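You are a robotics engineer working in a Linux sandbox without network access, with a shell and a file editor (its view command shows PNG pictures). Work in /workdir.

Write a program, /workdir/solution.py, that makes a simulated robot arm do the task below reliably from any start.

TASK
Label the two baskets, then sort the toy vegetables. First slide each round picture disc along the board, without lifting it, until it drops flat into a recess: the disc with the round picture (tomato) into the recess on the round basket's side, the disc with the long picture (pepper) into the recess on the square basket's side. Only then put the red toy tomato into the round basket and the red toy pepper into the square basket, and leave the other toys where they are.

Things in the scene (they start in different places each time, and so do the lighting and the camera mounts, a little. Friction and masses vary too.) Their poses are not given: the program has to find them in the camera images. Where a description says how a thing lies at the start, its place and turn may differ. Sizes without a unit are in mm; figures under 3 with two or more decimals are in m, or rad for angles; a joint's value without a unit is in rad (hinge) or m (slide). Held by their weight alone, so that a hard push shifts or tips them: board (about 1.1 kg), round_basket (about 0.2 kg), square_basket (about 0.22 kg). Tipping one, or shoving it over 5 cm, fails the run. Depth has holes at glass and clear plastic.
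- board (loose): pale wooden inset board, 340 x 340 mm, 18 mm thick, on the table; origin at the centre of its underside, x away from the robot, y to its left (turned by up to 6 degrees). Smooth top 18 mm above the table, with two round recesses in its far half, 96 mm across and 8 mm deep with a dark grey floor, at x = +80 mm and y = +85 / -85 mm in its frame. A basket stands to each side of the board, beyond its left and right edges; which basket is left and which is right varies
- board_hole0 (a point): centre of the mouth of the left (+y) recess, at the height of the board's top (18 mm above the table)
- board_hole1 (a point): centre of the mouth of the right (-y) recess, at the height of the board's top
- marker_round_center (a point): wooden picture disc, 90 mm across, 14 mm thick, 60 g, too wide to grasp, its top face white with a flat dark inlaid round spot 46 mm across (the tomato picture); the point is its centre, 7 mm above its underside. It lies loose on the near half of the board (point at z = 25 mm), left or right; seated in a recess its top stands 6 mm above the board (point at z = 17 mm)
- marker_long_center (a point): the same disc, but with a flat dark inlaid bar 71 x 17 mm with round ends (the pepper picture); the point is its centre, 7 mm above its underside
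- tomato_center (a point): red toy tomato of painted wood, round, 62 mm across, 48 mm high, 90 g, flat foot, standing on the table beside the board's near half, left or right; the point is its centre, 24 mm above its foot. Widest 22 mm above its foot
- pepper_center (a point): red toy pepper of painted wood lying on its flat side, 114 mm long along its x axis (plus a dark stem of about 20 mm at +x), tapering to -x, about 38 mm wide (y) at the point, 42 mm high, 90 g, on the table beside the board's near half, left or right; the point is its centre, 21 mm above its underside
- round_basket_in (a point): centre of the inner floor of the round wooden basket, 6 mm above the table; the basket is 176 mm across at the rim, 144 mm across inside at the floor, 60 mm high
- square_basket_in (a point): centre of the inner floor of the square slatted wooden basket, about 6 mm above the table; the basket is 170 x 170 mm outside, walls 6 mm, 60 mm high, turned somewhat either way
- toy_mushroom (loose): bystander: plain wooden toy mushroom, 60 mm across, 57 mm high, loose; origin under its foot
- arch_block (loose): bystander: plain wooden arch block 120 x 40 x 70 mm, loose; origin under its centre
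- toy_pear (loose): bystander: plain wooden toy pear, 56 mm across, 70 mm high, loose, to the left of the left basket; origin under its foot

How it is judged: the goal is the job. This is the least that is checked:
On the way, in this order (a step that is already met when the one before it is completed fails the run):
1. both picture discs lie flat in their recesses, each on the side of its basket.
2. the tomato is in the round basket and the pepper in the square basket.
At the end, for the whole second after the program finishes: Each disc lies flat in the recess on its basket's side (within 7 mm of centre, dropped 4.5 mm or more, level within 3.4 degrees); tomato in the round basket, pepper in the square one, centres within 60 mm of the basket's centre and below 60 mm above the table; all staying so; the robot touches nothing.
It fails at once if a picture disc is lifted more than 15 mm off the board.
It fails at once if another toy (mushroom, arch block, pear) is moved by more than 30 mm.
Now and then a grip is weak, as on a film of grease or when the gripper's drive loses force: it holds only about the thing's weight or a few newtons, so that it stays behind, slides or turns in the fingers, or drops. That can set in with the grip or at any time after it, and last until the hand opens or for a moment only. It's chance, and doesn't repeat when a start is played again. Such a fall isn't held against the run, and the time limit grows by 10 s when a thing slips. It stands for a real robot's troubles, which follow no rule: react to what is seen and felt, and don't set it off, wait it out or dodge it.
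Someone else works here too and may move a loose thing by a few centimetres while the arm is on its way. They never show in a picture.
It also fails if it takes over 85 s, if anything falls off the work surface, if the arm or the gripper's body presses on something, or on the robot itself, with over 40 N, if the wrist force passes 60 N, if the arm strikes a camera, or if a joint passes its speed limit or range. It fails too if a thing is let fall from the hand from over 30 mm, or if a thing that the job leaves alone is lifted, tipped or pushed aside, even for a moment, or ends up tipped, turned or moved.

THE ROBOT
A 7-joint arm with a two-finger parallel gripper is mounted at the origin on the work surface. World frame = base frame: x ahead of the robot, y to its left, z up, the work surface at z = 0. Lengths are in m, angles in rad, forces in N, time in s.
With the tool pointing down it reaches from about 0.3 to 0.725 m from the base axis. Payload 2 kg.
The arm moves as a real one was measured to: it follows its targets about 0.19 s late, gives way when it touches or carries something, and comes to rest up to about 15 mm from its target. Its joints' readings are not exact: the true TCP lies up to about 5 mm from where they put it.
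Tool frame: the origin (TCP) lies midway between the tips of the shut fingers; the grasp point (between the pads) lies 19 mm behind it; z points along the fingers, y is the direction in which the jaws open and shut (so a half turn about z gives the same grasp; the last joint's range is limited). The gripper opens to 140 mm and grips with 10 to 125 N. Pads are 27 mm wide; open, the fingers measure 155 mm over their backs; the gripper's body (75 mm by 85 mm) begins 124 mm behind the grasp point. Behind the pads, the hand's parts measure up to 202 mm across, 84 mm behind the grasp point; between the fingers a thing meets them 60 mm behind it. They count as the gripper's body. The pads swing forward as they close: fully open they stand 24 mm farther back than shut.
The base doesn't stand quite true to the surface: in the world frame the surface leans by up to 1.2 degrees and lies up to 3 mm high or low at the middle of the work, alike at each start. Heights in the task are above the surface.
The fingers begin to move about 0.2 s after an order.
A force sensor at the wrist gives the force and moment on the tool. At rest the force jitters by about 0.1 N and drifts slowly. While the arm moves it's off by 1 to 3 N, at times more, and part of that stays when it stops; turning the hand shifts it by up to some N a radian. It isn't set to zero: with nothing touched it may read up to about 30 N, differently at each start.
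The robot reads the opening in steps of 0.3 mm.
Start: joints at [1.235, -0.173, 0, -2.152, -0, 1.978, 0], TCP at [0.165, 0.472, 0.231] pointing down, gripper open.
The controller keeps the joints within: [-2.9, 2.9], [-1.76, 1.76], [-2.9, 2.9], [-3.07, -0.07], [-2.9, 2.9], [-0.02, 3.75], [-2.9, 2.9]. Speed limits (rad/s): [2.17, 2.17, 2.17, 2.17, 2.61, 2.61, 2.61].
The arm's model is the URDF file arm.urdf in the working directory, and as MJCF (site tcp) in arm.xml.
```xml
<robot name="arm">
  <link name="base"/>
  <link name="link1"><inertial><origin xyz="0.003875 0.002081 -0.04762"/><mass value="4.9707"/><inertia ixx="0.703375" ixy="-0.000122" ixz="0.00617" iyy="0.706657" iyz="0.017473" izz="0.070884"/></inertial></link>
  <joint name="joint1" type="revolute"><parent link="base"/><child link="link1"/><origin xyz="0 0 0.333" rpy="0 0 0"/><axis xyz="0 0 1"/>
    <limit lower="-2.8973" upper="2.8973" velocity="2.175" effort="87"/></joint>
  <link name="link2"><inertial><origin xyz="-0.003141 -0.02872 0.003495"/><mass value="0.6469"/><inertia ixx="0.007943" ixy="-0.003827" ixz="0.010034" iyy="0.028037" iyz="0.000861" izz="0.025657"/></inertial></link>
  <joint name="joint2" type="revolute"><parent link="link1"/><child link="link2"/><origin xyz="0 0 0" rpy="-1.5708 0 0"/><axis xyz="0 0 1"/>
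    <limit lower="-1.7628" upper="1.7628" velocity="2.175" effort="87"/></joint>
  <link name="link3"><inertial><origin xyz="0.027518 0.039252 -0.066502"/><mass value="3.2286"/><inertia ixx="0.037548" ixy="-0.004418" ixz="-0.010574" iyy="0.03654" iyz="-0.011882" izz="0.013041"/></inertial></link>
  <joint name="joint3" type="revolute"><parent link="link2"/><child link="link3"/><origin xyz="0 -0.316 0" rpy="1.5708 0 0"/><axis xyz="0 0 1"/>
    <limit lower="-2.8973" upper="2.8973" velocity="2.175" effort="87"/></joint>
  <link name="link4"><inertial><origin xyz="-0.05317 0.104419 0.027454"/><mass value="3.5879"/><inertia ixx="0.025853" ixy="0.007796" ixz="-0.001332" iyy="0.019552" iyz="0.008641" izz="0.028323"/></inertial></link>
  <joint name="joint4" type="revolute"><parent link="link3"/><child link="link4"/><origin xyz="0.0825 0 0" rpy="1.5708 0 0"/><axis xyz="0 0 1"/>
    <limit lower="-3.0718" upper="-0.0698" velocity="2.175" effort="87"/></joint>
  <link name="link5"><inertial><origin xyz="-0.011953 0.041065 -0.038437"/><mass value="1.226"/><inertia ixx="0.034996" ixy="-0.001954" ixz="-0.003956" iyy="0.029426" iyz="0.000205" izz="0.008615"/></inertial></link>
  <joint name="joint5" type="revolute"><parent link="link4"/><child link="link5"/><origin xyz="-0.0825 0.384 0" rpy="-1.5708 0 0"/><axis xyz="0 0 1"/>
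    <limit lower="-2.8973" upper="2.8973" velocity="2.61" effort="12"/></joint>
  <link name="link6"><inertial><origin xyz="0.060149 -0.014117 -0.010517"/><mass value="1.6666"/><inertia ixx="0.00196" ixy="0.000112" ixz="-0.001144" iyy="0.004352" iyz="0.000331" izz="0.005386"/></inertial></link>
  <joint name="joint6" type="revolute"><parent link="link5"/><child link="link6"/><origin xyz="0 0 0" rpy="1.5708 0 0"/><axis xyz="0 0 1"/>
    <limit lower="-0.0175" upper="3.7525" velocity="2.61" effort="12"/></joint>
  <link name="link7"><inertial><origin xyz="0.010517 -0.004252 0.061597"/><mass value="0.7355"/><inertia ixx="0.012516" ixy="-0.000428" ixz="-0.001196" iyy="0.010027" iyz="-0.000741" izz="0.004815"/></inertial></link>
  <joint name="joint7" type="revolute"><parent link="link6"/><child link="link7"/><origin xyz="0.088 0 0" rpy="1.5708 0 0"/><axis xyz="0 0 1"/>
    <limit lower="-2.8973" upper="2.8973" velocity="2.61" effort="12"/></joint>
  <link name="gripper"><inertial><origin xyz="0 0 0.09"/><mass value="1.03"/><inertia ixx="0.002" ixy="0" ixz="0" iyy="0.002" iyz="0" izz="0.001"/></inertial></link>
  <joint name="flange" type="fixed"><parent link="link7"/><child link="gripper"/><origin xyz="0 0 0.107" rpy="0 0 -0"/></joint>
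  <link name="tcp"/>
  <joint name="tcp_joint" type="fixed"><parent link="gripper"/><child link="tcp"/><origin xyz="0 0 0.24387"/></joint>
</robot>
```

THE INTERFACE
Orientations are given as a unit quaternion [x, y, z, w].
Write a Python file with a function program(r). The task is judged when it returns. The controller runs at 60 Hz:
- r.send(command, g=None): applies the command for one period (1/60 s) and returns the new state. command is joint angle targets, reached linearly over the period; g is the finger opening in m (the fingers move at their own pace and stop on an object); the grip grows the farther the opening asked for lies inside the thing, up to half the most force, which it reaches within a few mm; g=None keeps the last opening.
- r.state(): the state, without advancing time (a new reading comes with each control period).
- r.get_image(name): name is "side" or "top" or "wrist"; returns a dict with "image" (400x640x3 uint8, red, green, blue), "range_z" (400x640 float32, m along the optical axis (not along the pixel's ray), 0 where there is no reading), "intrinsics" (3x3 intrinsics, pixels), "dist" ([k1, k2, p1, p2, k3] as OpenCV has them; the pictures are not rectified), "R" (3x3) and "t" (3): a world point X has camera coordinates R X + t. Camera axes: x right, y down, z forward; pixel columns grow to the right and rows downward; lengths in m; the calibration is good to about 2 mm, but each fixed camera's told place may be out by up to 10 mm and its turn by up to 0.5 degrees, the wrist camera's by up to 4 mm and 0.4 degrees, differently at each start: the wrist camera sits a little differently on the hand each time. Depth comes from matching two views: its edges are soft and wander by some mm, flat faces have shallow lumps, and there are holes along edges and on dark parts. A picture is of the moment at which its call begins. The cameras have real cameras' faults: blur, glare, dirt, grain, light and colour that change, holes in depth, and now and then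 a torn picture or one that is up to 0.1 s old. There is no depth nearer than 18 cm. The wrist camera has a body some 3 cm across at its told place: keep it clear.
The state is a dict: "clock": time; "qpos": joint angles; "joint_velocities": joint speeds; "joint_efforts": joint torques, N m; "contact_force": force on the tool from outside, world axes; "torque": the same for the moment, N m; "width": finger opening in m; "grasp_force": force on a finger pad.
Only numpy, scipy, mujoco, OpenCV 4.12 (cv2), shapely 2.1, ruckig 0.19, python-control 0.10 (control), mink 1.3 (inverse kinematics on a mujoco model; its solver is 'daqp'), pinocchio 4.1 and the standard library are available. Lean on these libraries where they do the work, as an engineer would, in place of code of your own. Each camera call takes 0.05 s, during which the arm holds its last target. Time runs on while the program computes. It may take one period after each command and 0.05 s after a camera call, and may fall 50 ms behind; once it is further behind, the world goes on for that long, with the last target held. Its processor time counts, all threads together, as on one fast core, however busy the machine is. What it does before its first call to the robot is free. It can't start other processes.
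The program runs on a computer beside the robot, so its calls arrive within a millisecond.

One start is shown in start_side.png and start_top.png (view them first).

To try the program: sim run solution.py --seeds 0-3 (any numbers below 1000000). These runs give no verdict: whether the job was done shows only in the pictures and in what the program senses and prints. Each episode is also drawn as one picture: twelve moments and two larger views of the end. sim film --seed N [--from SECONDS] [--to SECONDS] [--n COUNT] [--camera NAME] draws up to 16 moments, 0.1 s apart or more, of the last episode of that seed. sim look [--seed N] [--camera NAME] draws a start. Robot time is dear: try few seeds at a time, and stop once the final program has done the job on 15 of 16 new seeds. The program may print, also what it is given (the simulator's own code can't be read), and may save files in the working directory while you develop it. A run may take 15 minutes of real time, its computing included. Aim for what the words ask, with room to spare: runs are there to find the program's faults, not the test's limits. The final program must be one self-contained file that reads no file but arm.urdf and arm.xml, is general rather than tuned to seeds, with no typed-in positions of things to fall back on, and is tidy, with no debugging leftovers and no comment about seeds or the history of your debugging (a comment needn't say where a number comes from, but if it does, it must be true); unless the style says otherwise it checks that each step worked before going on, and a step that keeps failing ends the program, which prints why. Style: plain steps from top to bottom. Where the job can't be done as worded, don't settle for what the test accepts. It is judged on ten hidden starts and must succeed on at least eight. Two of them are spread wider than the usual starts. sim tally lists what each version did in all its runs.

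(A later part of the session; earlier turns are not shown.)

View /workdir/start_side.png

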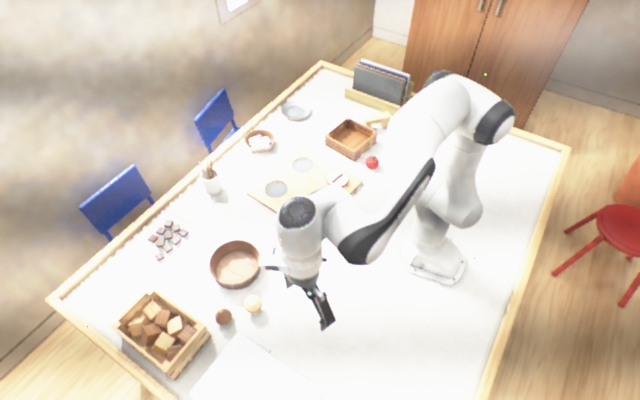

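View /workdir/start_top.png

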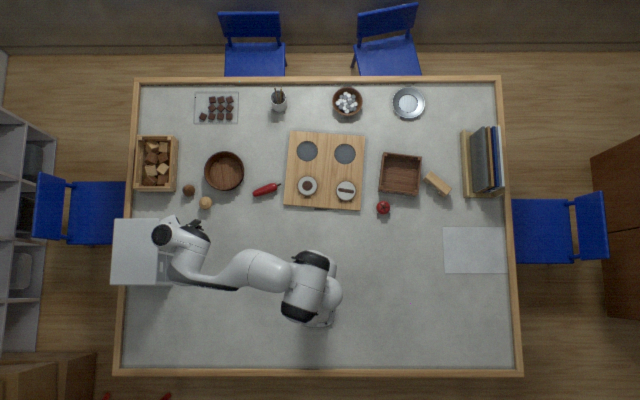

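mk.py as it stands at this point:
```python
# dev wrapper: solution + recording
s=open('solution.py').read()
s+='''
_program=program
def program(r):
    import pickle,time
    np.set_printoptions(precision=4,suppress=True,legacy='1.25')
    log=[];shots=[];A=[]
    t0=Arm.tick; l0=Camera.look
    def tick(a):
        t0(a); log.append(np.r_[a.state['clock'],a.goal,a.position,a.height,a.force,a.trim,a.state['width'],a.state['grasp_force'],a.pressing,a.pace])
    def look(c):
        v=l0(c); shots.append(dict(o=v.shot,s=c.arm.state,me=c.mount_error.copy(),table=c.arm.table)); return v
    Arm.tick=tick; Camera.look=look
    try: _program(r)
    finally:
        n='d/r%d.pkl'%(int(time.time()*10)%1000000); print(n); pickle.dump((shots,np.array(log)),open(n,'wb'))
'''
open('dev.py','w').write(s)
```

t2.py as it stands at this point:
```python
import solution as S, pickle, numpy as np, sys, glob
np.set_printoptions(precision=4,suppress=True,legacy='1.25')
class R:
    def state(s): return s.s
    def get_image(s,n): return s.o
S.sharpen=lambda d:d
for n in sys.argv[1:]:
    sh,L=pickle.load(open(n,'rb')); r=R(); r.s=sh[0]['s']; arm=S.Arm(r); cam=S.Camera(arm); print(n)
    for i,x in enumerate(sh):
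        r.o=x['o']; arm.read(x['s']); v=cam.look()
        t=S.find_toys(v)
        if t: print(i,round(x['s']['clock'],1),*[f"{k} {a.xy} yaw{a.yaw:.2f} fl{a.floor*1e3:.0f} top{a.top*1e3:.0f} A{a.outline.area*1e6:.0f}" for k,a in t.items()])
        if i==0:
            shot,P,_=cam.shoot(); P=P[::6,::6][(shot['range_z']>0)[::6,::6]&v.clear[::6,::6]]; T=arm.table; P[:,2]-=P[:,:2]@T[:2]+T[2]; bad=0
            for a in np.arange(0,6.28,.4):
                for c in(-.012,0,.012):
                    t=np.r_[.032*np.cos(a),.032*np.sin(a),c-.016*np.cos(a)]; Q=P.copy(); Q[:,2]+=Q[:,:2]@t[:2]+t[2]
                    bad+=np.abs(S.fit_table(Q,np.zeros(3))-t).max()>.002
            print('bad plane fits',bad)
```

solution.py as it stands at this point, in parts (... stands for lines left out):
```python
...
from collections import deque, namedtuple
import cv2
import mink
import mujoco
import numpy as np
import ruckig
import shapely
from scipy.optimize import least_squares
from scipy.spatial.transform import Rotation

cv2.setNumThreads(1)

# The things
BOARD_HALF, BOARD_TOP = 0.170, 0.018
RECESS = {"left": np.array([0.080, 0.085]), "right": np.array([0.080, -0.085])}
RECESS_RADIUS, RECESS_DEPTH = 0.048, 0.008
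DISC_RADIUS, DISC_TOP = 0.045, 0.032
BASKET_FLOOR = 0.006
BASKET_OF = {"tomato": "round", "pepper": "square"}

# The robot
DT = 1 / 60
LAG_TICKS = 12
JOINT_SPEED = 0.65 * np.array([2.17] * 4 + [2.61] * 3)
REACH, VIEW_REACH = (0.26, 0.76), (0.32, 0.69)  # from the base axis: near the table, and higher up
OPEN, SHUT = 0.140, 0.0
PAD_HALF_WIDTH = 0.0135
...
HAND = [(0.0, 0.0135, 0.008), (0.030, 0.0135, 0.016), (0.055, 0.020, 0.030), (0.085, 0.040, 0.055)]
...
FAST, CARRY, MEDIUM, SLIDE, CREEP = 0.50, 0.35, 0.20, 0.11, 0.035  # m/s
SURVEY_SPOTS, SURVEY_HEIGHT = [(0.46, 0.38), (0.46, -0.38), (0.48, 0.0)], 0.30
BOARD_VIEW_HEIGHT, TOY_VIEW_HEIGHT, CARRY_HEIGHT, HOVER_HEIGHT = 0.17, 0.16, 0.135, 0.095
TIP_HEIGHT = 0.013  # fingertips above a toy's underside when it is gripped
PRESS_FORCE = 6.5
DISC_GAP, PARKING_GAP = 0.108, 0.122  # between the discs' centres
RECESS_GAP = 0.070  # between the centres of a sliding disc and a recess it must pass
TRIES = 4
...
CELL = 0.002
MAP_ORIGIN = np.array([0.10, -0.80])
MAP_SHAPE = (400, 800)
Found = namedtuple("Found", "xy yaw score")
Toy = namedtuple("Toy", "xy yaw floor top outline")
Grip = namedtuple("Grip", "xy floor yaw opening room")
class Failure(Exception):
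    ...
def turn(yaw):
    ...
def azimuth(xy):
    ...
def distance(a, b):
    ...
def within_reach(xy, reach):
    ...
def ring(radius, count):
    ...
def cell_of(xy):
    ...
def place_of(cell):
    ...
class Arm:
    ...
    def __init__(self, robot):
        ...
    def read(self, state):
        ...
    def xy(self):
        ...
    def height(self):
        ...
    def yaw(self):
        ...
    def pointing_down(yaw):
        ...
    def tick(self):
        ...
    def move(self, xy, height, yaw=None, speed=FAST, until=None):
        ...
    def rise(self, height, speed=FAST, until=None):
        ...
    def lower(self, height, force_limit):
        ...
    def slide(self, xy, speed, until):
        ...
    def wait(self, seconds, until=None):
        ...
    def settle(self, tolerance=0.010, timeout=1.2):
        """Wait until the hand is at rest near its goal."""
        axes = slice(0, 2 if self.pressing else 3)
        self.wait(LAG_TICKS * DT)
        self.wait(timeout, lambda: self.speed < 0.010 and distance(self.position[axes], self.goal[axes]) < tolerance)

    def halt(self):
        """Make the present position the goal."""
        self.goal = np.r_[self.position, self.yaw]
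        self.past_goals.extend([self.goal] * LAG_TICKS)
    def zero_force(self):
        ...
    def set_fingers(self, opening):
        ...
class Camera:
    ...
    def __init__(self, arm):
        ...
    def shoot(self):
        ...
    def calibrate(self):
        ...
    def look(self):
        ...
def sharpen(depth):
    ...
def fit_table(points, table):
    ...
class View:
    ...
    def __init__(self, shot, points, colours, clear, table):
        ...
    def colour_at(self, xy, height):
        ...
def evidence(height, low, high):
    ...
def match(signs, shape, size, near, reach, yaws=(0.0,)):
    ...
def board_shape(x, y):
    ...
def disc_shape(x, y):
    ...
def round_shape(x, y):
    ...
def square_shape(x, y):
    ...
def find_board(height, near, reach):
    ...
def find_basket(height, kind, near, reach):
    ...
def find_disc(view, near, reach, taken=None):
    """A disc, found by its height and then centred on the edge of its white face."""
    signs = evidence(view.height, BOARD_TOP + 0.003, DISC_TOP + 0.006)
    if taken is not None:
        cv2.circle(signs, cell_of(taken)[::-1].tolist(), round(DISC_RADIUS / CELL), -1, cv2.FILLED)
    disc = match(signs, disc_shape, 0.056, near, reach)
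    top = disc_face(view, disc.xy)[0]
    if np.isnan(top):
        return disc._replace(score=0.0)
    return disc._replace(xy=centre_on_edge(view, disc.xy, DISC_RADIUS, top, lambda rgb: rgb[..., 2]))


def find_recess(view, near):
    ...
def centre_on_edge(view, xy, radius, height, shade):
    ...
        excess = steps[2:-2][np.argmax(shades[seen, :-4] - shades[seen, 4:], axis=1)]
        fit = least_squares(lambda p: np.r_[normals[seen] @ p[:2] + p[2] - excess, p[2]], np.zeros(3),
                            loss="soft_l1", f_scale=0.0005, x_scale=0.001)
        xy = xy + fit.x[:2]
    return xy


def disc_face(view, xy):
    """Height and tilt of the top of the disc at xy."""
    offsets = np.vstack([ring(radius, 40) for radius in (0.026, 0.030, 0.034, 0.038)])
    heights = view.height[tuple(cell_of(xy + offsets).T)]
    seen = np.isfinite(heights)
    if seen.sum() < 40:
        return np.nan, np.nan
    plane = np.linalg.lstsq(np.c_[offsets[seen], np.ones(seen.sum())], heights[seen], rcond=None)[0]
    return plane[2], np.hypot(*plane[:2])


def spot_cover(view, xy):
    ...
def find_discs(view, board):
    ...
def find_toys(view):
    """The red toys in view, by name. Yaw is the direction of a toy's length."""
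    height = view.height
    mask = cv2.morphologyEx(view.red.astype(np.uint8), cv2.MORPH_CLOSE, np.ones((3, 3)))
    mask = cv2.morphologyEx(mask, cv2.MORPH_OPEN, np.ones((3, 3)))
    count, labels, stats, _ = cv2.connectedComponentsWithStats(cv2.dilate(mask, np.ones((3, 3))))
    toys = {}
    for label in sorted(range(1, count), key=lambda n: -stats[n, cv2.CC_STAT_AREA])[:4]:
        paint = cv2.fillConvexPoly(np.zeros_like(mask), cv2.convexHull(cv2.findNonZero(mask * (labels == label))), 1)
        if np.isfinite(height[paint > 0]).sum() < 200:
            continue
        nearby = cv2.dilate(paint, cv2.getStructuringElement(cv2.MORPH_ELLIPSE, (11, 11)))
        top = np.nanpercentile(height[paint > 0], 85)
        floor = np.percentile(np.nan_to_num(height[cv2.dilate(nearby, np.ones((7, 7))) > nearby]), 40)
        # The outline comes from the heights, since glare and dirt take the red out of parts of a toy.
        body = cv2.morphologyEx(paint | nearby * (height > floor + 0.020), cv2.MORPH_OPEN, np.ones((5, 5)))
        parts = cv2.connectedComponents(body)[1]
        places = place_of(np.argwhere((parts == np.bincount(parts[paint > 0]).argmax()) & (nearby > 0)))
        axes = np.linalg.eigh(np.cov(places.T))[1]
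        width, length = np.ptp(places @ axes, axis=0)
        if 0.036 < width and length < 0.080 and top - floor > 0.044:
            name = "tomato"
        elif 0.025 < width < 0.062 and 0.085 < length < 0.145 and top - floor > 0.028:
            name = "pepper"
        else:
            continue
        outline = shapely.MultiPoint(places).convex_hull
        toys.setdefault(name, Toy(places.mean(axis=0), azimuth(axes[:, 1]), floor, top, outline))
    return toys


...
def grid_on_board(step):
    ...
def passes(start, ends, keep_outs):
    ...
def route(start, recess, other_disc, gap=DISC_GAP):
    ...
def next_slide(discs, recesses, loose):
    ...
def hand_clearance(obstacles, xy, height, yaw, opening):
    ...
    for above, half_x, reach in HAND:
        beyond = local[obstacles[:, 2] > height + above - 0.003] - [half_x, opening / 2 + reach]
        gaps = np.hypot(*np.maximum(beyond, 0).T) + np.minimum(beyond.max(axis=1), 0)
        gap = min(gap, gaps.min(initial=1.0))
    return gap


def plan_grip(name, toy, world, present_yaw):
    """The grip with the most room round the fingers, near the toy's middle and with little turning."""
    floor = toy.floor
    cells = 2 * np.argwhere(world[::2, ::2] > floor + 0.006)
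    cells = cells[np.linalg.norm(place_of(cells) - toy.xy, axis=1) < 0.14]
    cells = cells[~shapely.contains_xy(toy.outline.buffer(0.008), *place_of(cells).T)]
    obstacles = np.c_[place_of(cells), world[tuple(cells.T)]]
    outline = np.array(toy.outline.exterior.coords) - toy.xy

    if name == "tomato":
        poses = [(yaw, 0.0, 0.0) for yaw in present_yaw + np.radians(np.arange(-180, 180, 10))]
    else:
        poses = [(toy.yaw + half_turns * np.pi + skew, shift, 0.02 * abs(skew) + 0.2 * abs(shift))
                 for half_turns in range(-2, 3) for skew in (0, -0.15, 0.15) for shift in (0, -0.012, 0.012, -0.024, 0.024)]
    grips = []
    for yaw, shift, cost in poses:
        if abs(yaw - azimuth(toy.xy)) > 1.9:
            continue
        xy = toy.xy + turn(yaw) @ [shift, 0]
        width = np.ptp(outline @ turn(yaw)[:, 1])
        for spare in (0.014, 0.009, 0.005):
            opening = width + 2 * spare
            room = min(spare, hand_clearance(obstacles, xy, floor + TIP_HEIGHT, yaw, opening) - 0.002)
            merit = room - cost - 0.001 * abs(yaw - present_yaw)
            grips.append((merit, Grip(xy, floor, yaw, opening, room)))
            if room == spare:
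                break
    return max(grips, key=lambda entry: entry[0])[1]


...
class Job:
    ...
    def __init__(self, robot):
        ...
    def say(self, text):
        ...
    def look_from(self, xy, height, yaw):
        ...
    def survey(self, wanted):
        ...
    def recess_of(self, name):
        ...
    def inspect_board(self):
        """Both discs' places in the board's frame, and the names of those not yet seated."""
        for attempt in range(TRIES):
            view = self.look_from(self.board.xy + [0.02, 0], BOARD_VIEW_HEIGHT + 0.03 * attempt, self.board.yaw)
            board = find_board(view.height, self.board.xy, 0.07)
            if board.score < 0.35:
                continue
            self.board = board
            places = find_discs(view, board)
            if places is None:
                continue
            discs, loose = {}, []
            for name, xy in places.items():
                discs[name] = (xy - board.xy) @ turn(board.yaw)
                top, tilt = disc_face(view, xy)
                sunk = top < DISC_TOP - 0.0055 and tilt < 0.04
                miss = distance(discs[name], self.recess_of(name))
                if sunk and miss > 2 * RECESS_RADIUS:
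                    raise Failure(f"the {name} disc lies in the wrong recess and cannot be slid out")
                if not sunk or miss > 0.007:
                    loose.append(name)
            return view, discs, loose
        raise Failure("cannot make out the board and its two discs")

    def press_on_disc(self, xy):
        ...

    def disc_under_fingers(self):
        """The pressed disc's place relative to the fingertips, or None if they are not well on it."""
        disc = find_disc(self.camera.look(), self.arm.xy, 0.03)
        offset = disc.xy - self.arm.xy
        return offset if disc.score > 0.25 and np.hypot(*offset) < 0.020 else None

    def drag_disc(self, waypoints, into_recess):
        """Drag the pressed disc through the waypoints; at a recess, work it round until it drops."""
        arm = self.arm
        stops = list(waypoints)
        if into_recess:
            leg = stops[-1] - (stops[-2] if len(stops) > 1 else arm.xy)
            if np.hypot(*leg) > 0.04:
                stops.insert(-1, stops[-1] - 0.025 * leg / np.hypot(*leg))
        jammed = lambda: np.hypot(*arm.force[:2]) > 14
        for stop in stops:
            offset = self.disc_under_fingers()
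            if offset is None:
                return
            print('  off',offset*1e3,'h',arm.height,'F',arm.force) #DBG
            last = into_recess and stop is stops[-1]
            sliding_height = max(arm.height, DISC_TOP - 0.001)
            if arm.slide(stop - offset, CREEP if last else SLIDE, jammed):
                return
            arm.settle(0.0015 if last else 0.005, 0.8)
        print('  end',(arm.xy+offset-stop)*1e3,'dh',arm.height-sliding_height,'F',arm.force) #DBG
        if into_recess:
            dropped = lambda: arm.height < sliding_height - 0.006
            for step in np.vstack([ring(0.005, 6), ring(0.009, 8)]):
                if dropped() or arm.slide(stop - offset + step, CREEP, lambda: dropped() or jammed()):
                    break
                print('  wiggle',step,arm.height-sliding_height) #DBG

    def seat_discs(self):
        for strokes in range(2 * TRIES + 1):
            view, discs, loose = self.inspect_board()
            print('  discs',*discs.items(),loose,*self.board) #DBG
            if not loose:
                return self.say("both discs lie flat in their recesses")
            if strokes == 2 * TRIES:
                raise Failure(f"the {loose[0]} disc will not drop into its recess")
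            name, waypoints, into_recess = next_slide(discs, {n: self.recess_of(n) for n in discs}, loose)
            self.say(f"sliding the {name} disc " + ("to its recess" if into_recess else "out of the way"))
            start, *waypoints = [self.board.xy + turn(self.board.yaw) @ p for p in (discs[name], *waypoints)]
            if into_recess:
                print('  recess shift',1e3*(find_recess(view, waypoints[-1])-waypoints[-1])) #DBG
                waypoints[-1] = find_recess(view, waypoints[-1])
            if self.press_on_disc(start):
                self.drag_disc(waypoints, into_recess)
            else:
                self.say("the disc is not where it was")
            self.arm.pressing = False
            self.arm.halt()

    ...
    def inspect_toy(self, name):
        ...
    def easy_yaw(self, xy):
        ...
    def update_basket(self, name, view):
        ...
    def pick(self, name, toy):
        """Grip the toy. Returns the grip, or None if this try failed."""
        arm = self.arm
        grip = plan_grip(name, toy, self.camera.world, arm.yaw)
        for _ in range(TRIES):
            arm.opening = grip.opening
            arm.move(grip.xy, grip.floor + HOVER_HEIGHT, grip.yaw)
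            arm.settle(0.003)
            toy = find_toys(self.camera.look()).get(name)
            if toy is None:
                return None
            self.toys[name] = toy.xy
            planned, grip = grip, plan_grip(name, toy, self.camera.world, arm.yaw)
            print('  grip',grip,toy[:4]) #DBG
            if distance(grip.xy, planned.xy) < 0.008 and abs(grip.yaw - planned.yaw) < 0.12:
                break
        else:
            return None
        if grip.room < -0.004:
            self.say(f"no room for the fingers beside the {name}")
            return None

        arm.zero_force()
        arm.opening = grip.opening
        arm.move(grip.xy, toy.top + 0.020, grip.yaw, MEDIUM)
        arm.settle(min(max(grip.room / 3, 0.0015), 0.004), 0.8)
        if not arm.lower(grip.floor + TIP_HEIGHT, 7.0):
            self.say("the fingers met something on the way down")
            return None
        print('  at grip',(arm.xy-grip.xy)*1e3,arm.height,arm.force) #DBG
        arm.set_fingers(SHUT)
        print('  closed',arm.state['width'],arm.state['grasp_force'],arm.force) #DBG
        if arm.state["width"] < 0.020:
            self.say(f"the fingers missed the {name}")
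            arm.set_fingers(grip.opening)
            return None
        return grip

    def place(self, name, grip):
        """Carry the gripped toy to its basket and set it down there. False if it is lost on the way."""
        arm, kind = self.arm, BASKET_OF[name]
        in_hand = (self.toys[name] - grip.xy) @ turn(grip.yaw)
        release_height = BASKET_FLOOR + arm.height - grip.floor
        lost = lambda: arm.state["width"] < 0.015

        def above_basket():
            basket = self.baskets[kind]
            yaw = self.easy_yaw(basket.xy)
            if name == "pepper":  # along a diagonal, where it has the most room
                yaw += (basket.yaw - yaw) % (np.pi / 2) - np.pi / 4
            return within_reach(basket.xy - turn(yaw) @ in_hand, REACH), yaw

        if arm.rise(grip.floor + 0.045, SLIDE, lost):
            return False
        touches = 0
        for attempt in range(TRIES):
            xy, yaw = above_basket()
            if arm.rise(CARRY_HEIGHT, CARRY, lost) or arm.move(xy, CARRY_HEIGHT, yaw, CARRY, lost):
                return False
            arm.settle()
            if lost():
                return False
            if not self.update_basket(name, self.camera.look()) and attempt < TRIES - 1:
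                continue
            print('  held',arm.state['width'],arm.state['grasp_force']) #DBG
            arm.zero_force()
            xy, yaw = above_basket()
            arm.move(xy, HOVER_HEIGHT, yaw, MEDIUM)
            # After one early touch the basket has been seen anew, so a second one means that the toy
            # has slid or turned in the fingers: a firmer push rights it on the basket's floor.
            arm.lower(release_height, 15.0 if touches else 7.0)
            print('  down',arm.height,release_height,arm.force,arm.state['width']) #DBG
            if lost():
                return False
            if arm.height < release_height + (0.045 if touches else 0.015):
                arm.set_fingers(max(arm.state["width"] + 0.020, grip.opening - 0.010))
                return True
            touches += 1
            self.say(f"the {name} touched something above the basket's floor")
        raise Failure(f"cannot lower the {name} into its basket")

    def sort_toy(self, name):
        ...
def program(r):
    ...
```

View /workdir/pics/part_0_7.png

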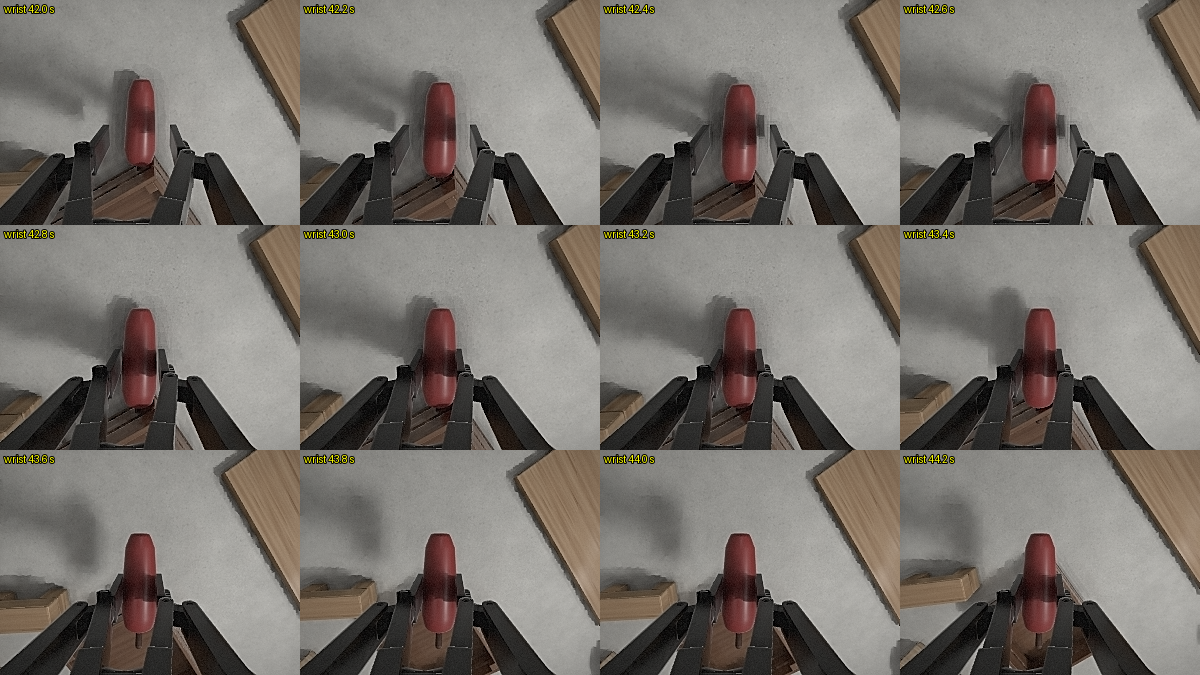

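```bash
cd /workdir; python - <<'E'
s=open('solution.py').read()
def rep(a,b):
    global s
    assert a in s,a
    s=s.replace(a,b)
rep('''        body = cv2.morphologyEx(paint | nearby * (height > floor + 0.020), cv2.MORPH_OPEN, np.ones((5, 5)))
''','''        body = (paint | nearby * (height > floor + 0.020)) * ~(height > top + 0.007)
        body = cv2.morphologyEx(body, cv2.MORPH_OPEN, np.ones((5, 5)))
''')
rep("Toy(places.mean(axis=0),","Toy(np.array(outline.centroid.coords[0]),")
rep('''def plan_grip(name, toy, world, present_yaw):
    """The grip with the most room round the fingers, near the toy's middle and with little turning."""
    floor = toy.floor
    cells = 2 * np.argwhere(world[::2, ::2] > floor + 0.006)
    cells = cells[np.linalg.norm(place_of(cells) - toy.xy, axis=1) < 0.14]
    cells = cells[~shapely.contains_xy(toy.outline.buffer(0.008), *place_of(cells).T)]
    obstacles = np.c_[place_of(cells), world[tuple(cells.T)]]
    outline = np.array(toy.outline.exterior.coords) - toy.xy

''','''def footprint(name, toy):
    """The toy seen from above, with space for the pepper's stem at either end."""
    if name == "tomato":
        return toy.outline
    tip = turn(toy.yaw) @ [PEPPER_STEM_REACH, 0]
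    return toy.outline.union(shapely.LineString([toy.xy - tip, toy.xy + tip]).buffer(0.004))


def obstacles_round(name, toy, world):
    """Points (x, y, height) of everything near the toy but the toy itself."""
    cells = 2 * np.argwhere(world[::2, ::2] > toy.floor + 0.006)
    cells = cells[np.linalg.norm(place_of(cells) - toy.xy, axis=1) < 0.14]
    (x, y), heights = place_of(cells).T, world[tuple(cells.T)]
    own = shapely.contains_xy(footprint(name, toy).buffer(0.007), x, y) & (heights < toy.top + 0.004)
    own |= shapely.contains_xy(toy.outline.buffer(-0.005), x, y)
    return np.c_[x, y, heights][~own]


def plan_retreat(name, toy, grip, obstacles):
    """A level shift that takes the gripped toy clear of its neighbours before it is lifted."""
    shape = footprint(name, toy)
    near = obstacles[shapely.contains_xy(shape.buffer(0.040), *obstacles[:, :2].T), :2]

    def merit(shift):
        toy_gap = shapely.distance(shape, shapely.points(near - shift)).min(initial=0.012)
        hand_gap = hand_clearance(obstacles, grip.xy + shift, toy.floor + TIP_HEIGHT, grip.yaw, grip.opening - 0.010)
        return min(toy_gap, hand_gap) - 0.1 * np.hypot(*shift)

    return max([np.zeros(2), *ring(0.012, 12), *ring(0.026, 12)], key=merit)


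def plan_grip(name, toy, obstacles, present_yaw):
    """The grip with the most room round the fingers, near the toy's middle and with little turning."""
    floor = toy.floor
    outline = np.array(toy.outline.exterior.coords) - toy.xy
''')
rep('BASKET_OF =','PEPPER_STEM_REACH = 0.074  # from the middle of its body\nBASKET_OF =')
rep("grip = plan_grip(name, toy, self.camera.world, arm.yaw)\n        for","grip = plan_grip(name, toy, obstacles_round(name, toy, self.camera.world), arm.yaw)\n        for")
rep("            planned, grip = grip, plan_grip(name, toy, self.camera.world, arm.yaw)","            obstacles = obstacles_round(name, toy, self.camera.world)\n            planned, grip = grip, plan_grip(name, toy, obstacles, arm.yaw)")
rep('''            arm.set_fingers(grip.opening)
            return None
        return grip
''','''            arm.set_fingers(grip.opening)
            return None
        retreat = plan_retreat(name, toy, grip, obstacles)
        print('  retreat',retreat) #DBG
        if retreat.any():
            arm.move(grip.xy + retreat, grip.floor + TIP_HEIGHT + 0.005, speed=SLIDE)
        arm.rise(grip.floor + 0.045, SLIDE)
        return grip
''')
rep('''        if arm.rise(grip.floor + 0.045, SLIDE, lost):
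            return False
''','')
rep("BASKET_FLOOR + arm.height - grip.floor\n","BASKET_FLOOR + TIP_HEIGHT - 0.001\n")
rep('"""Grip the toy. Returns','"""Grip the toy and lift it a little. Returns')
open('solution.py','w').write(s)
E
python mk.py; python t2.py d/r231580.pkl | tail -8
cat dev.py > inj.py; cat >> inj.py <<'E'

# ---- fault injection (test only)
_fr=find_recess; _n=[0]
def find_recess(view,near):
    _n[0]+=1
    return _fr(view,near)+{1:np.array([0.,0.007]),2:np.array([0.,0.007]),3:np.array([0.009,-0.003]),4:np.array([0.009,-0.003])}.get(_n[0],0)
_tk=Arm.tick; _d=dict(n=0,k=0)
def _tick(a):
    if a.opening==SHUT and a.state['width']>.02 and a.state['grasp_force']>20 and a.height>.12: _d['k']+=1
    if _d['k']==55 and _d['n']<8:
        _d['n']+=1; a.opening=0.075; _tk(a); a.opening=SHUT; _d['k']=55 if _d['n']<8 else 56; return
    _tk(a)
Arm.tick=_tick
E
cat > run.sh <<'E'
sim run $1 --seeds $2 2>&1 | sed -E 's/array//g;s/(\.[0-9]{4})[0-9]+/\1/g'
E
sh run.sh inj.py 7,2
```

```text
1 4.8 pepper [ 0.4038 -0.3158] yaw2.42 fl0 top40 A3972
2 6.5 pepper [ 0.4053 -0.3084] yaw2.43 fl0 top41 A3870 tomato [0.3343 0.2736] yaw-3.01 fl0 top49 A2676
12 26.7 tomato [0.3292 0.2829] yaw1.02 fl0 top49 A2730
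13 28.1 tomato [0.3279 0.2839] yaw1.24 fl0 top50 A2676
15 36.6 tomato [0.5396 0.3886] yaw1.38 fl6 top55 A2774
16 39.3 pepper [ 0.4036 -0.3138] yaw2.43 fl1 top41 A3902
17 40.6 pepper [ 0.4042 -0.3121] yaw2.43 fl1 top41 A4006
19 49.1 pepper [ 0.5308 -0.4287] yaw2.18 fl6 top46 A3964
seed 7: ran (58.05 s, 0.2 s of it while the program computed)
  peaks (forces smoothed over 0.04 s; joint_speed as a share of its limit): {'wrist_N': 12.31, 'joint_speed': 0.63}
  printed:
    Found(xy=([0.562, 0.016]), yaw=-0.0654, score=0.7174) {'round': Found(xy=([0.536, 0.386]), yaw=0.0, score=0.8774), 'square': Found(xy=([ 0.5248, -0.4251]), yaw=-0.1396, score=0.8411)} {'pepper': ([ 0.4038, -0.3158]), 'tomato': ([0.3346, 0.2843])}
      discs ('tomato', ([-0.08  , -0.0844])) ('pepper', ([-0.0776,  0.0771])) ['tomato', 'pepper'] [0.5637 0.0181] -0.0581 0.5069
      8.1 s  sliding the pepper disc to its recess
      recess shift [-1.9792  6.2205]
      zerr -0.0017
      off [1.7798 3.3574] h 0.0321 F [-1.7234 -0.8908  7.0719]
      off [1.6456 3.8238] h 0.0320 F [-2.1938  1.1461  7.948 ]
      end [ 0.8506 -3.4395] dh -0.0078 F [-1.488  -0.9113  5.3672]
      discs ('tomato', ([-0.0803, -0.0842])) ('pepper', ([ 0.0791, -0.0826])) ['tomato'] [0.5637 0.018 ] -0.0570 0.4901
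     16.7 s  sliding the tomato disc to its recess
      recess shift [ 7.7241 -3.9668]
      zerr -6.5681e-05
      off [2.2577 0.0819] h 0.0321 F [-2.7156  0.0491  7.8483]
      off [2.5184 0.0556] h 0.0321 F [-2.7301 -0.5326  8.5467]
      end [-3.0474  0.5504] dh -0.0021 F [-5.0973 -1.2291  6.2281]
      wiggle [0.005 0.   ] -0.0022
      wiggle [0.0025 0.0043] -0.0023
      wiggle [-0.0025  0.0043] -0.0025
      wiggle [-0.005  0.   ] -0.0027
      wiggle [-0.0025 -0.0043] -0.0027
      wiggle [ 0.0025 -0.0043] -0.0027
      wiggle [0.009 0.   ] -0.0026
      wiggle [0.0064 0.0064] -0.0026
      wiggle [0.    0.009] -0.0025
      wiggle [-0.0064  0.0064] -0.0026
      wiggle [-0.009  0.   ] -0.0045
      discs ('tomato', ([0.0789, 0.0817])) ('pepper', ([ 0.0805, -0.0827])) [] [0.572  0.0213] -0.0724 0.5805
     29.1 s  both discs lie flat in their recesses
      basket [0.5326 0.3867] 0.0 0.3313 [0.536 0.386]
     30.7 s  fetching the tomato
      grip Grip(xy=([0.3279, 0.2838]), floor=0.0004, yaw=-0.0570, opening=0.0852, room=0.014) (([0.3279, 0.2838]), 1.8253, 0.0004, 0.0496)
      at grip [-1.2305 -0.8552] 0.0106 [-0.0918  0.0596 -0.5897]
      closed 0.0572 64.3347 [-0.0992 -0.2616  1.1905]
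      retreat [0. 0.]
      basket [0.5368 0.388 ] 0.0 0.6509 [0.5326 0.3867]
      held 0.0572 64.9815
      down 0.0182 0.018 [-0.0362 -0.2673  0.2883] 0.0572
      basket [0.536 0.388] 0.0 0.9011 [0.5368 0.388 ]
     41.2 s  the tomato lies in the round basket
      basket [ 0.5249 -0.424 ] -0.1396 0.4846 [ 0.5248 -0.4251]
     43.9 s  fetching the pepper
      grip Grip(xy=([ 0.4045, -0.3122]), floor=0.0006, yaw=-0.7100, opening=0.0698, room=0.014) (([ 0.4045, -0.3122]), 2.4315, 0.0006, 0.0409)
      at grip [-1.018   0.5868] 0.0111 [-0.5147  0.0318 -0.2952]
      closed 0.0352 64.3237 [-0.4676  0.0257  0.0129]
      retreat [-0.026  0.   ]
      basket [ 0.528 -0.426] -0.1396 0.5876 [ 0.5249 -0.424 ]
      held 0.0352 64.3329
      down 0.0184 0.018 [-0.0396  0.2854 -0.0712] 0.0352
      basket [ 0.528  -0.4248] -0.1396 0.8401 [ 0.528 -0.426]
     54.7 s  the pepper lies in the square basket
      discs ('tomato', ([0.0777, 0.0819])) ('pepper', ([ 0.0793, -0.0824])) [] [0.5732 0.0211] -0.0729 0.4968
     56.6 s  both discs lie flat in their recesses
     56.6 s  done
    d/r234222.pkl
seed 2: ran (60.61 s, 0.16 s of it while the program computed)
  peaks (forces smoothed over 0.04 s; joint_speed as a share of its limit): {'wrist_N': 12.06, 'joint_speed': 0.61}; upsets: ['round_basket was moved 19 mm at 39.4 s']
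  printed:
    Found(xy=([ 0.562 , -0.0151]), yaw=-0.0970, score=0.6964) {'round': Found(xy=([0.608, 0.326]), yaw=0.0, score=0.9172), 'square': Found(xy=([ 0.612, -0.328]), yaw=-0.2094, score=0.8074)} {'pepper': ([ 0.2883, -0.3434]), 'tomato': ([0.3404, 0.2897])}
      discs ('tomato', ([-0.056 , -0.0883])) ('pepper', ([-0.0662,  0.0525])) ['tomato', 'pepper'] [ 0.5642 -0.0125] -0.0923 0.5167
      8.1 s  sliding the pepper disc to its recess
      recess shift [-1.5787  6.0876]
      zerr 0.0014
      off [3.3215 0.8854] h 0.0320 F [-1.8428 -0.0203  7.2936]
      off [3.1593 0.8929] h 0.0320 F [-1.738   0.8214  7.9774]
      off [3.1501 1.0049] h 0.0318 F [-1.5574  0.8779  7.8784]
      end [ 0.8408 -3.0347] dh -0.0077 F [-1.3922 -0.3414  5.1935]
      discs ('tomato', ([-0.056 , -0.0885])) ('pepper', ([ 0.0795, -0.0831])) ['tomato'] [ 0.5642 -0.0125] -0.0924 0.5117
     16.9 s  sliding the tomato disc to its recess
      recess shift [ 8.158  -2.9914]
      zerr 1.5647e-05
      off [ 3.1736 -0.5213] h 0.0319 F [-2.3591 -0.0436  6.7325]
      off [ 3.1343 -0.5981] h 0.0319 F [-1.9882 -0.6607  7.9452]
      off [ 3.288  -0.8039] h 0.0318 F [-1.92   -0.1506  8.0075]
      end [-2.528  -0.0727] dh -0.0023 F [-4.676  -1.1996  6.3143]
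      wiggle [0.005 0.   ] -0.0023
      wiggle [0.0025 0.0043] -0.0024
      wiggle [-0.0025  0.0043] -0.0027
      wiggle [-0.005  0.   ] -0.0032
      wiggle [-0.0025 -0.0043] -0.0032
      wiggle [ 0.0025 -0.0043] -0.0032
      wiggle [0.009 0.   ] -0.0032
      wiggle [0.0064 0.0064] -0.0031
      wiggle [0.    0.009] -0.0031
      wiggle [-0.0064  0.0064] -0.0032
      discs ('tomato', ([0.082 , 0.0839])) ('pepper', ([ 0.0817, -0.0831])) [] [ 0.5726 -0.01  ] -0.1142 0.5972
     29.7 s  both discs lie flat in their recesses
      basket [0.6076 0.326 ] 0.0 0.1254 [0.608 0.326]
     31.3 s  fetching the tomato
      grip Grip(xy=([0.336 , 0.2873]), floor=0.0003, yaw=-0.4415, opening=0.0881, room=0.014) (([0.336 , 0.2873]), 1.4108, 0.0003, 0.0498)
      grip Grip(xy=([0.3361, 0.2887]), floor=0.0003, yaw=-0.6160, opening=0.0877, room=0.014) (([0.3361, 0.2887]), 1.1627, 0.0003, 0.0499)
      grip Grip(xy=([0.3371, 0.2889]), floor=0.0004, yaw=-0.6160, opening=0.0884, room=0.014) (([0.3371, 0.2889]), 0.7910, 0.0004, 0.0500)
      at grip [-0.5613 -0.86  ] 0.0107 [ 0.1329 -0.0823 -0.1143]
      closed 0.0575 63.3010 [-0.3619  0.0626  3.1812]
      retreat [0.006  0.0104]
      basket [0.626 0.32 ] 0.0 0.7631 [0.608 0.326]
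      held 0.0575 64.1528
      down 0.0184 0.018 [-0.1336 -0.2958  0.2979] 0.0575
      basket [0.626 0.32 ] 0.0 0.9523 [0.626 0.32 ]
     44.2 s  the tomato lies in the round basket
     46.9 s  fetching the pepper
      grip Grip(xy=([ 0.2881, -0.3422]), floor=0.0005, yaw=-1.2451, opening=0.0697, room=0.014) (([ 0.2881, -0.3422]), 1.8964, 0.0005, 0.0406)
      at grip [-1.266   0.4439] 0.0111 [-0.1866  0.4312 -0.3899]
      closed 0.0352 64.2385 [-0.5547  0.4767  0.2714]
      retreat [0. 0.]
      basket [ 0.616 -0.325] -0.2094 0.6358 [ 0.612 -0.328]
      held 0.0349 63.3924
      down 0.0203 0.018 [-0.279  -0.2136  0.7889] 0.0349
      basket [ 0.616 -0.324] -0.2094 0.8984 [ 0.616 -0.325]
     57.5 s  the pepper lies in the square basket
      discs ('tomato', ([0.0804, 0.0839])) ('pepper', ([ 0.0803, -0.083 ])) [] [ 0.574 -0.01 ] -0.1153 0.5355
     59.2 s  both discs lie flat in their recesses
     59.2 s  done
    d/r234271.pkl
seed 2 drawn, picture: /workdir/pics/film_12_2.png
seed 7 drawn, picture: /workdir/pics/film_12_7.png
2 run
```

```bash
cd /workdir; python - <<'E'
s=open('solution.py').read()
def rep(a,b):
    global s
    assert a in s,a
    s=s.replace(a,b)
a=s.index("def find_recess"); b=s.index("def disc_face")
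s=s[:a]+'''def centre_on_edge(view, xy, top):
    """Fit a disc's circle near xy to the places where its white face ends."""
    normals, steps = ring(1.0, 90), np.linspace(-0.009, 0.009, 37)
    for _ in range(2):
        blue = view.colour_at(xy + normals[:, None] * (DISC_RADIUS + steps[:, None]), top)[..., 2]
        seen = np.isfinite(blue).all(axis=1)
        if seen.sum() < 30:
            break
        excess = steps[2:-2][np.argmax(blue[seen, :-4] - blue[seen, 4:], axis=1)]
        fit = least_squares(lambda p: np.r_[normals[seen] @ p[:2] + p[2] - excess, p[2]], np.zeros(3),
                            loss="soft_l1", f_scale=0.0005, x_scale=0.001)
        xy = xy + fit.x[:2]
    return xy


'''+s[b:]
rep("centre_on_edge(view, disc.xy, DISC_RADIUS, top, lambda rgb: rgb[..., 2])","centre_on_edge(view, disc.xy, top)")
rep("RECESS_RADIUS, RECESS_DEPTH = 0.048, 0.008","RECESS_RADIUS = 0.048")
a=s.index("            if into_recess:\n                print('  recess"); b=s.index("            if self.press_on_disc")
s=s[:a]+s[b:]
rep("            return view, discs, loose","            return discs, loose"); rep("view, discs, loose = ","discs, loose = ")
a=s.index("    def drag_disc"); b=s.index("    def seat_discs")
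s=s[:a]+'''    def drag_disc(self, waypoints, into_recess):
        """Drag the pressed disc through the waypoints, stopping if it drops, jams or is left behind."""
        arm = self.arm
        legs = [(xy, SLIDE, 0.005) for xy in waypoints]
        if into_recess:  # pause short of the recess to take aim, then creep in
            recess = legs.pop()[0]
            approach = recess - (legs[-1][0] if legs else arm.xy)
            if np.hypot(*approach) > 0.04:
                legs.append((recess - 0.025 * approach / np.hypot(*approach), SLIDE, 0.005))
            legs.append((recess, CREEP, 0.001))
        ended = lambda: arm.height < DISC_TOP - 0.0065 or np.hypot(*arm.force[:2]) > 12
        for xy, speed, tolerance in legs:
            offset = self.disc_under_fingers()
            print('  off',offset,'h',arm.height,'F',arm.force) #DBG
            if offset is None or arm.slide(xy - offset, speed, ended) or arm.wait(0.3, ended):
                break
            arm.wait(0.8, lambda: ended() or arm.has_arrived(tolerance))
        print('  end',(arm.xy-arm.goal[:2])*1e3,'h',arm.height,'F',arm.force) #DBG

'''+s[b:]
rep('''        axes = slice(0, 2 if self.pressing else 3)
        self.wait(LAG_TICKS * DT)
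        self.wait(timeout, lambda: self.speed < 0.010 and distance(self.position[axes], self.goal[axes]) < tolerance)
''','''        self.wait(LAG_TICKS * DT)
        self.wait(timeout, lambda: self.has_arrived(tolerance))

    def has_arrived(self, tolerance):
        axes = slice(0, 2 if self.pressing else 3)
        return self.speed < 0.010 and distance(self.position[axes], self.goal[axes]) < tolerance
''')
rep("def plan_grip(name, toy, obstacles, present_yaw):","""def is_lined_up(grip, hand_xy, hand_yaw):
    return distance(grip.xy, hand_xy) < 0.008 and abs(grip.yaw - hand_yaw) < 0.12


def plan_grip(name, toy, obstacles, hand_xy, hand_yaw):""")
rep("present_yaw + np","hand_yaw + np")
rep('''            merit = room - cost - 0.001 * abs(yaw - present_yaw)
            grips.append((merit, Grip(xy, floor, yaw, opening, room)))''','''            grip = Grip(xy, floor, yaw, opening, room)
            grips.append((room - cost - 0.001 * abs(yaw - hand_yaw) + 0.003 * is_lined_up(grip, hand_xy, hand_yaw), grip))''')
rep("self.camera.world), arm.yaw)","self.camera.world), arm.xy, arm.yaw)")
rep("planned, grip = grip, plan_grip(name, toy, obstacles, arm.yaw)","grip = plan_grip(name, toy, obstacles, arm.xy, arm.yaw)")
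rep("distance(grip.xy, planned.xy) < 0.008 and abs(grip.yaw - planned.yaw) < 0.12:","is_lined_up(grip, arm.xy, arm.yaw):")
open('solution.py','w').write(s)
E
cat > injtail.py <<'E'

# ---- fault injection (test only)
_dd=Job.drag_disc; _n=[0]
def _drag(j,w,i):
    _n[0]+=1; w=list(w); w[-1]=w[-1]+{1:np.array([0.011,-0.004])}.get(_n[0],0); _dd(j,w,i)
Job.drag_disc=_drag
_tk=Arm.tick; _d=dict(n=0,k=0)
def _tick(a):
    if a.opening==SHUT and a.state['width']>.02 and a.state['grasp_force']>20 and a.height>.12: _d['k']+=1
    if _d['k']>=45 and _d['n']<8:
        _d['n']+=1; a.opening=0.075; _tk(a); a.opening=SHUT; return
    _tk(a)
Arm.tick=_tick
E
python mk.py; cat dev.py injtail.py > inj.py; sh run.sh inj.py 3,4,10
```

```text
seed 3: ran (50.01 s, 0.11 s of it while the program computed)
  peaks (forces smoothed over 0.04 s; joint_speed as a share of its limit): {'wrist_N': 12.68, 'joint_speed': 0.6}; upsets: ['round_basket was moved 25 mm at 8.9 s']
  printed:
    Found(xy=([ 0.5709, -0.071 ]), yaw=0.0, score=0.7161) {'square': Found(xy=([0.648 , 0.2427]), yaw=-0.2792, score=0.6521), 'round': Found(xy=([ 0.49 , -0.434]), yaw=0.0, score=0.8905)} {'pepper': ([0.483 , 0.2297]), 'tomato': ([ 0.3251, -0.3015])}
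      discs ('tomato', ([-0.0404, -0.0729])) ('pepper', ([-0.0679,  0.0494])) ['tomato', 'pepper'] [ 0.5733 -0.0674] 0.0007 0.5281
      8.1 s  sliding the tomato disc to its recess
      zerr -0.0018
      off [ 0.0024 -0.0001] h 0.0320 F [-1.7557  0.2435  6.1399]
      off [0.0037 0.0003] h 0.0307 F [-0.8403  1.305   6.7442]
      end [-6.4938  2.8045] h 0.0248 F [-0.3158  0.3164  0.0207]
      discs ('tomato', ([ 0.0798, -0.0866])) ('pepper', ([-0.0683,  0.0497])) ['pepper'] [ 0.5737 -0.0678] 0.0 0.5216
     15.5 s  sliding the pepper disc to its recess
      zerr -1.8889e-05
      off [0.0029 0.0013] h 0.0321 F [-1.7721 -0.5441  7.4992]
      off [0.0029 0.0013] h 0.0320 F [-2.5451 -0.4183  8.0564]
      end [-0.7523  1.3905] h 0.0251 F [-0.0342  0.27    0.9566]
      discs ('tomato', ([ 0.0799, -0.0865])) ('pepper', ([0.0787, 0.0824])) [] [ 0.5736 -0.0678] 0.0 0.5188
     23.0 s  both discs lie flat in their recesses
      basket [0.6481 0.2443] -0.2792 0.4603 [0.648  0.2427]
     24.6 s  fetching the pepper
      grip Grip(xy=([0.4839, 0.2288]), floor=0.0006, yaw=1.0308, opening=0.0698, room=0.014) (([0.4839, 0.2288]), 1.0308, 0.0006, 0.0407)
      grip Grip(xy=([0.484 , 0.2286]), floor=0.0005, yaw=1.0292, opening=0.0698, room=0.014) (([0.484 , 0.2286]), 1.0292, 0.0005, 0.0405)
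      at grip [2.5313 0.7543] 0.0103 [-0.0954 -0.0637  0.624 ]
      closed 0.0355 64.3337 [-0.0716 -0.3047  0.6792]
      retreat [0. 0.]
     33.4 s  the pepper slipped out of the fingers
      basket [0.65   0.2448] -0.2792 0.8718 [0.6481 0.2443]
     34.5 s  the pepper lies in the square basket
      basket [ 0.477 -0.41 ] 0.0 0.6874 [ 0.49  -0.434]
     36.7 s  fetching the tomato
      grip Grip(xy=([ 0.3213, -0.2989]), floor=0.0004, yaw=0.4522, opening=0.0887, room=0.014) (([ 0.3213, -0.2989]), 1.3690, 0.0004, 0.0498)
      at grip [-1.2251  1.0556] 0.0106 [-0.4845 -0.1332 -0.3275]
      closed 0.0575 63.3498 [-0.6677  0.2925  2.7442]
      retreat [0. 0.]
      basket [ 0.4809 -0.41  ] 0.0 0.6929 [ 0.477 -0.41 ]
      held 0.0567 69.1910
      down 0.0218 0.018 [-0.9644  0.6962  3.1069] 0.0567
      basket [ 0.48   -0.4102] 0.0 0.9295 [ 0.4809 -0.41  ]
     46.9 s  the tomato lies in the round basket
      discs ('tomato', ([ 0.0798, -0.0866])) ('pepper', ([0.0787, 0.0825])) [] [ 0.5736 -0.0677] 0.0001 0.5432
     48.7 s  both discs lie flat in their recesses
     48.7 s  done
    d/r235302.pkl
seed 4: ran (49.45 s, 0.33 s of it while the program computed)
  peaks (forces smoothed over 0.04 s; joint_speed as a share of its limit): {'wrist_N': 11.61, 'joint_speed': 0.63}
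  printed:
    Found(xy=([0.5768, 0.071 ]), yaw=-0.0948, score=0.6375) {'square': Found(xy=([0.4999, 0.4335]), yaw=0.5585, score=0.7705), 'round': Found(xy=([ 0.544, -0.402]), yaw=0.0, score=0.8887)} {'pepper': ([ 0.3462, -0.3335]), 'tomato': ([0.3227, 0.3702])}
      discs ('tomato', ([-0.0548, -0.0737])) ('pepper', ([-0.0423,  0.0627])) ['tomato', 'pepper'] [0.5787 0.0731] -0.0882 0.4850
      8.1 s  sliding the pepper disc to its recess
      zerr 0.0027
      off [0.0018 0.0036] h 0.0321 F [-1.7521 -1.1504  6.1905]
      off [0.0023 0.0034] h 0.0300 F [0.9144 4.2337 5.9985]
      end [-12.3253  -5.9325] h 0.0245 F [-0.5158  0.2968  2.4217]
      discs ('tomato', ([-0.0545, -0.0739])) ('pepper', ([0.0801, 0.0825])) ['tomato'] [0.5769 0.068 ] -0.1025 0.5140
     16.2 s  sliding the tomato disc to its recess
      zerr -3.7794e-05
      off [0.003  0.0004] h 0.0321 F [-1.9565 -0.1132  6.9261]
      off [0.0034 0.0004] h 0.0320 F [-2.1785  0.5171  7.7224]
      end [-2.364  -0.8274] h 0.0250 F [-0.8041  0.1314  0.7946]
      discs ('tomato', ([ 0.0774, -0.087 ])) ('pepper', ([0.0795, 0.0822])) [] [0.5776 0.068 ] -0.0998 0.4837
     23.6 s  both discs lie flat in their recesses
     25.2 s  fetching the tomato
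      grip Grip(xy=([0.3167, 0.3739]), floor=0.0004, yaw=-0.6261, opening=0.0884, room=0.014) (([0.3167, 0.3739]), -2.8018, 0.0004, 0.0497)
      at grip [-0.7333 -1.0263] 0.0107 [-0.3615  0.0276  0.0071]
      closed 0.0572 63.8997 [-0.5517 -0.1458  2.9619]
      retreat [-0.0104  0.006 ]
     32.0 s  the tomato slipped out of the fingers
      basket [ 0.545  -0.3998] 0.0 0.2722 [ 0.544 -0.402]
     48.0 s  giving up: cannot find the tomato
    d/r235230.pkl
seed 10: ran (62.82 s, 0.17 s of it while the program computed)
  peaks (forces smoothed over 0.04 s; joint_speed as a share of its limit): {'wrist_N': 11.41, 'joint_speed': 0.62}
  printed:
    Found(xy=([ 0.578, -0.096]), yaw=-0.0783, score=0.6755) {'square': Found(xy=([0.6244, 0.2832]), yaw=-0.1249, score=0.6849), 'round': Found(xy=([ 0.522, -0.386]), yaw=0.0, score=0.8880)} {'pepper': ([ 0.2835, -0.357 ]), 'tomato': ([0.4581, 0.3311])}
      discs ('tomato', ([-0.0898, -0.0917])) ('pepper', ([-0.0406,  0.0545])) ['tomato', 'pepper'] [ 0.5806 -0.0931] -0.0765 0.5152
      8.1 s  sliding the pepper disc to its recess
      zerr 0.0019
      off [0.0033 0.0014] h 0.0321 F [-1.3812  0.469   6.5169]
      off [0.0034 0.0015] h 0.0312 F [-1.0095  1.2817  7.3731]
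      end [-6.2005  1.1175] h 0.0254 F [-0.1393  0.6246  1.3544]
      discs ('tomato', ([-0.09  , -0.0915])) ('pepper', ([0.0808, 0.082 ])) ['tomato'] [ 0.5819 -0.0941] -0.0841 0.5307
     15.5 s  sliding the tomato disc to its recess
      zerr -1.9864e-05
      off [ 0.0027 -0.001 ] h 0.0321 F [-1.4964 -0.1128  5.9673]
      off [ 0.0029 -0.001 ] h 0.0320 F [-2.0064  0.0717  7.6029]
      end [-2.8127  1.637 ] h 0.0252 F [0.0187 0.0761 0.6854]
      discs ('tomato', ([ 0.0771, -0.0867])) ('pepper', ([0.0803, 0.0821])) [] [ 0.5821 -0.094 ] -0.0855 0.5144
     23.1 s  both discs lie flat in their recesses
     24.8 s  fetching the pepper
      grip Grip(xy=([ 0.2826, -0.3538]), floor=0.0005, yaw=-1.2037, opening=0.0693, room=0.014) (([ 0.2826, -0.3538]), 1.9378, 0.0005, 0.0405)
      at grip [-0.023   0.1451] 0.0140 [ 0.2593  0.3212 -0.5701]
      closed 0.0355 63.5625 [0.1326 0.2066 1.9324]
      retreat [0.006  0.0104]
     32.0 s  the pepper slipped out of the fingers
      basket [0.6237 0.2825] -0.0858 0.4607 [0.6244 0.2832]
     33.7 s  fetching the pepper
      grip Grip(xy=([ 0.3505, -0.0611]), floor=0.0005, yaw=0.9817, opening=0.0735, room=0.0107) (([ 0.3572, -0.0512]), 0.9817, 0.0005, 0.0396)
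      at grip [ 2.0932 -0.1088] 0.0121 [-0.3253  0.3104  0.0981]
      closed 0.0379 61.5024 [-0.2077  0.4688  0.7681]
      retreat [-0.006  -0.0104]
      basket [0.626  0.2851] -0.0698 0.5428 [0.6237 0.2825]
      held 0.0379 61.5356
      down 0.0195 0.018 [-0.3511 -0.3254  0.7905] 0.0379
      basket [0.6254 0.284 ] -0.0698 0.8238 [0.626  0.2851]
     46.4 s  the pepper lies in the square basket
     47.8 s  fetching the tomato
      grip Grip(xy=([0.4578, 0.3289]), floor=0.0003, yaw=1.4137, opening=0.0867, room=0.014) (([0.4578, 0.3289]), 2.6708, 0.0003, 0.0498)
      at grip [-0.5796 -1.1201] 0.0105 [-0.0826 -0.1606 -0.1187]
      closed 0.0575 64.1732 [-0.0874 -0.1796  1.1403]
      retreat [0. 0.]
      basket [ 0.5251 -0.384 ] 0.0 0.6380 [ 0.522 -0.386]
      held 0.0597 19.9849
      down 0.0189 0.018 [0.4159 0.0813 0.6089] 0.0597
      basket [ 0.524 -0.384] 0.0 0.9326 [ 0.5251 -0.384 ]
     59.7 s  the tomato lies in the round basket
      discs ('tomato', ([ 0.0769, -0.0867])) ('pepper', ([0.0805, 0.082 ])) [] [ 0.5821 -0.0939] -0.0839 0.5099
     61.4 s  both discs lie flat in their recesses
     61.4 s  done
    d/r235489.pkl
seed 3 drawn, picture: /workdir/pics/film_15_3.png
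seed 4 drawn, picture: /workdir/pics/film_15_4.png
seed 10 drawn, picture: /workdir/pics/film_15_10.png
3 run
```

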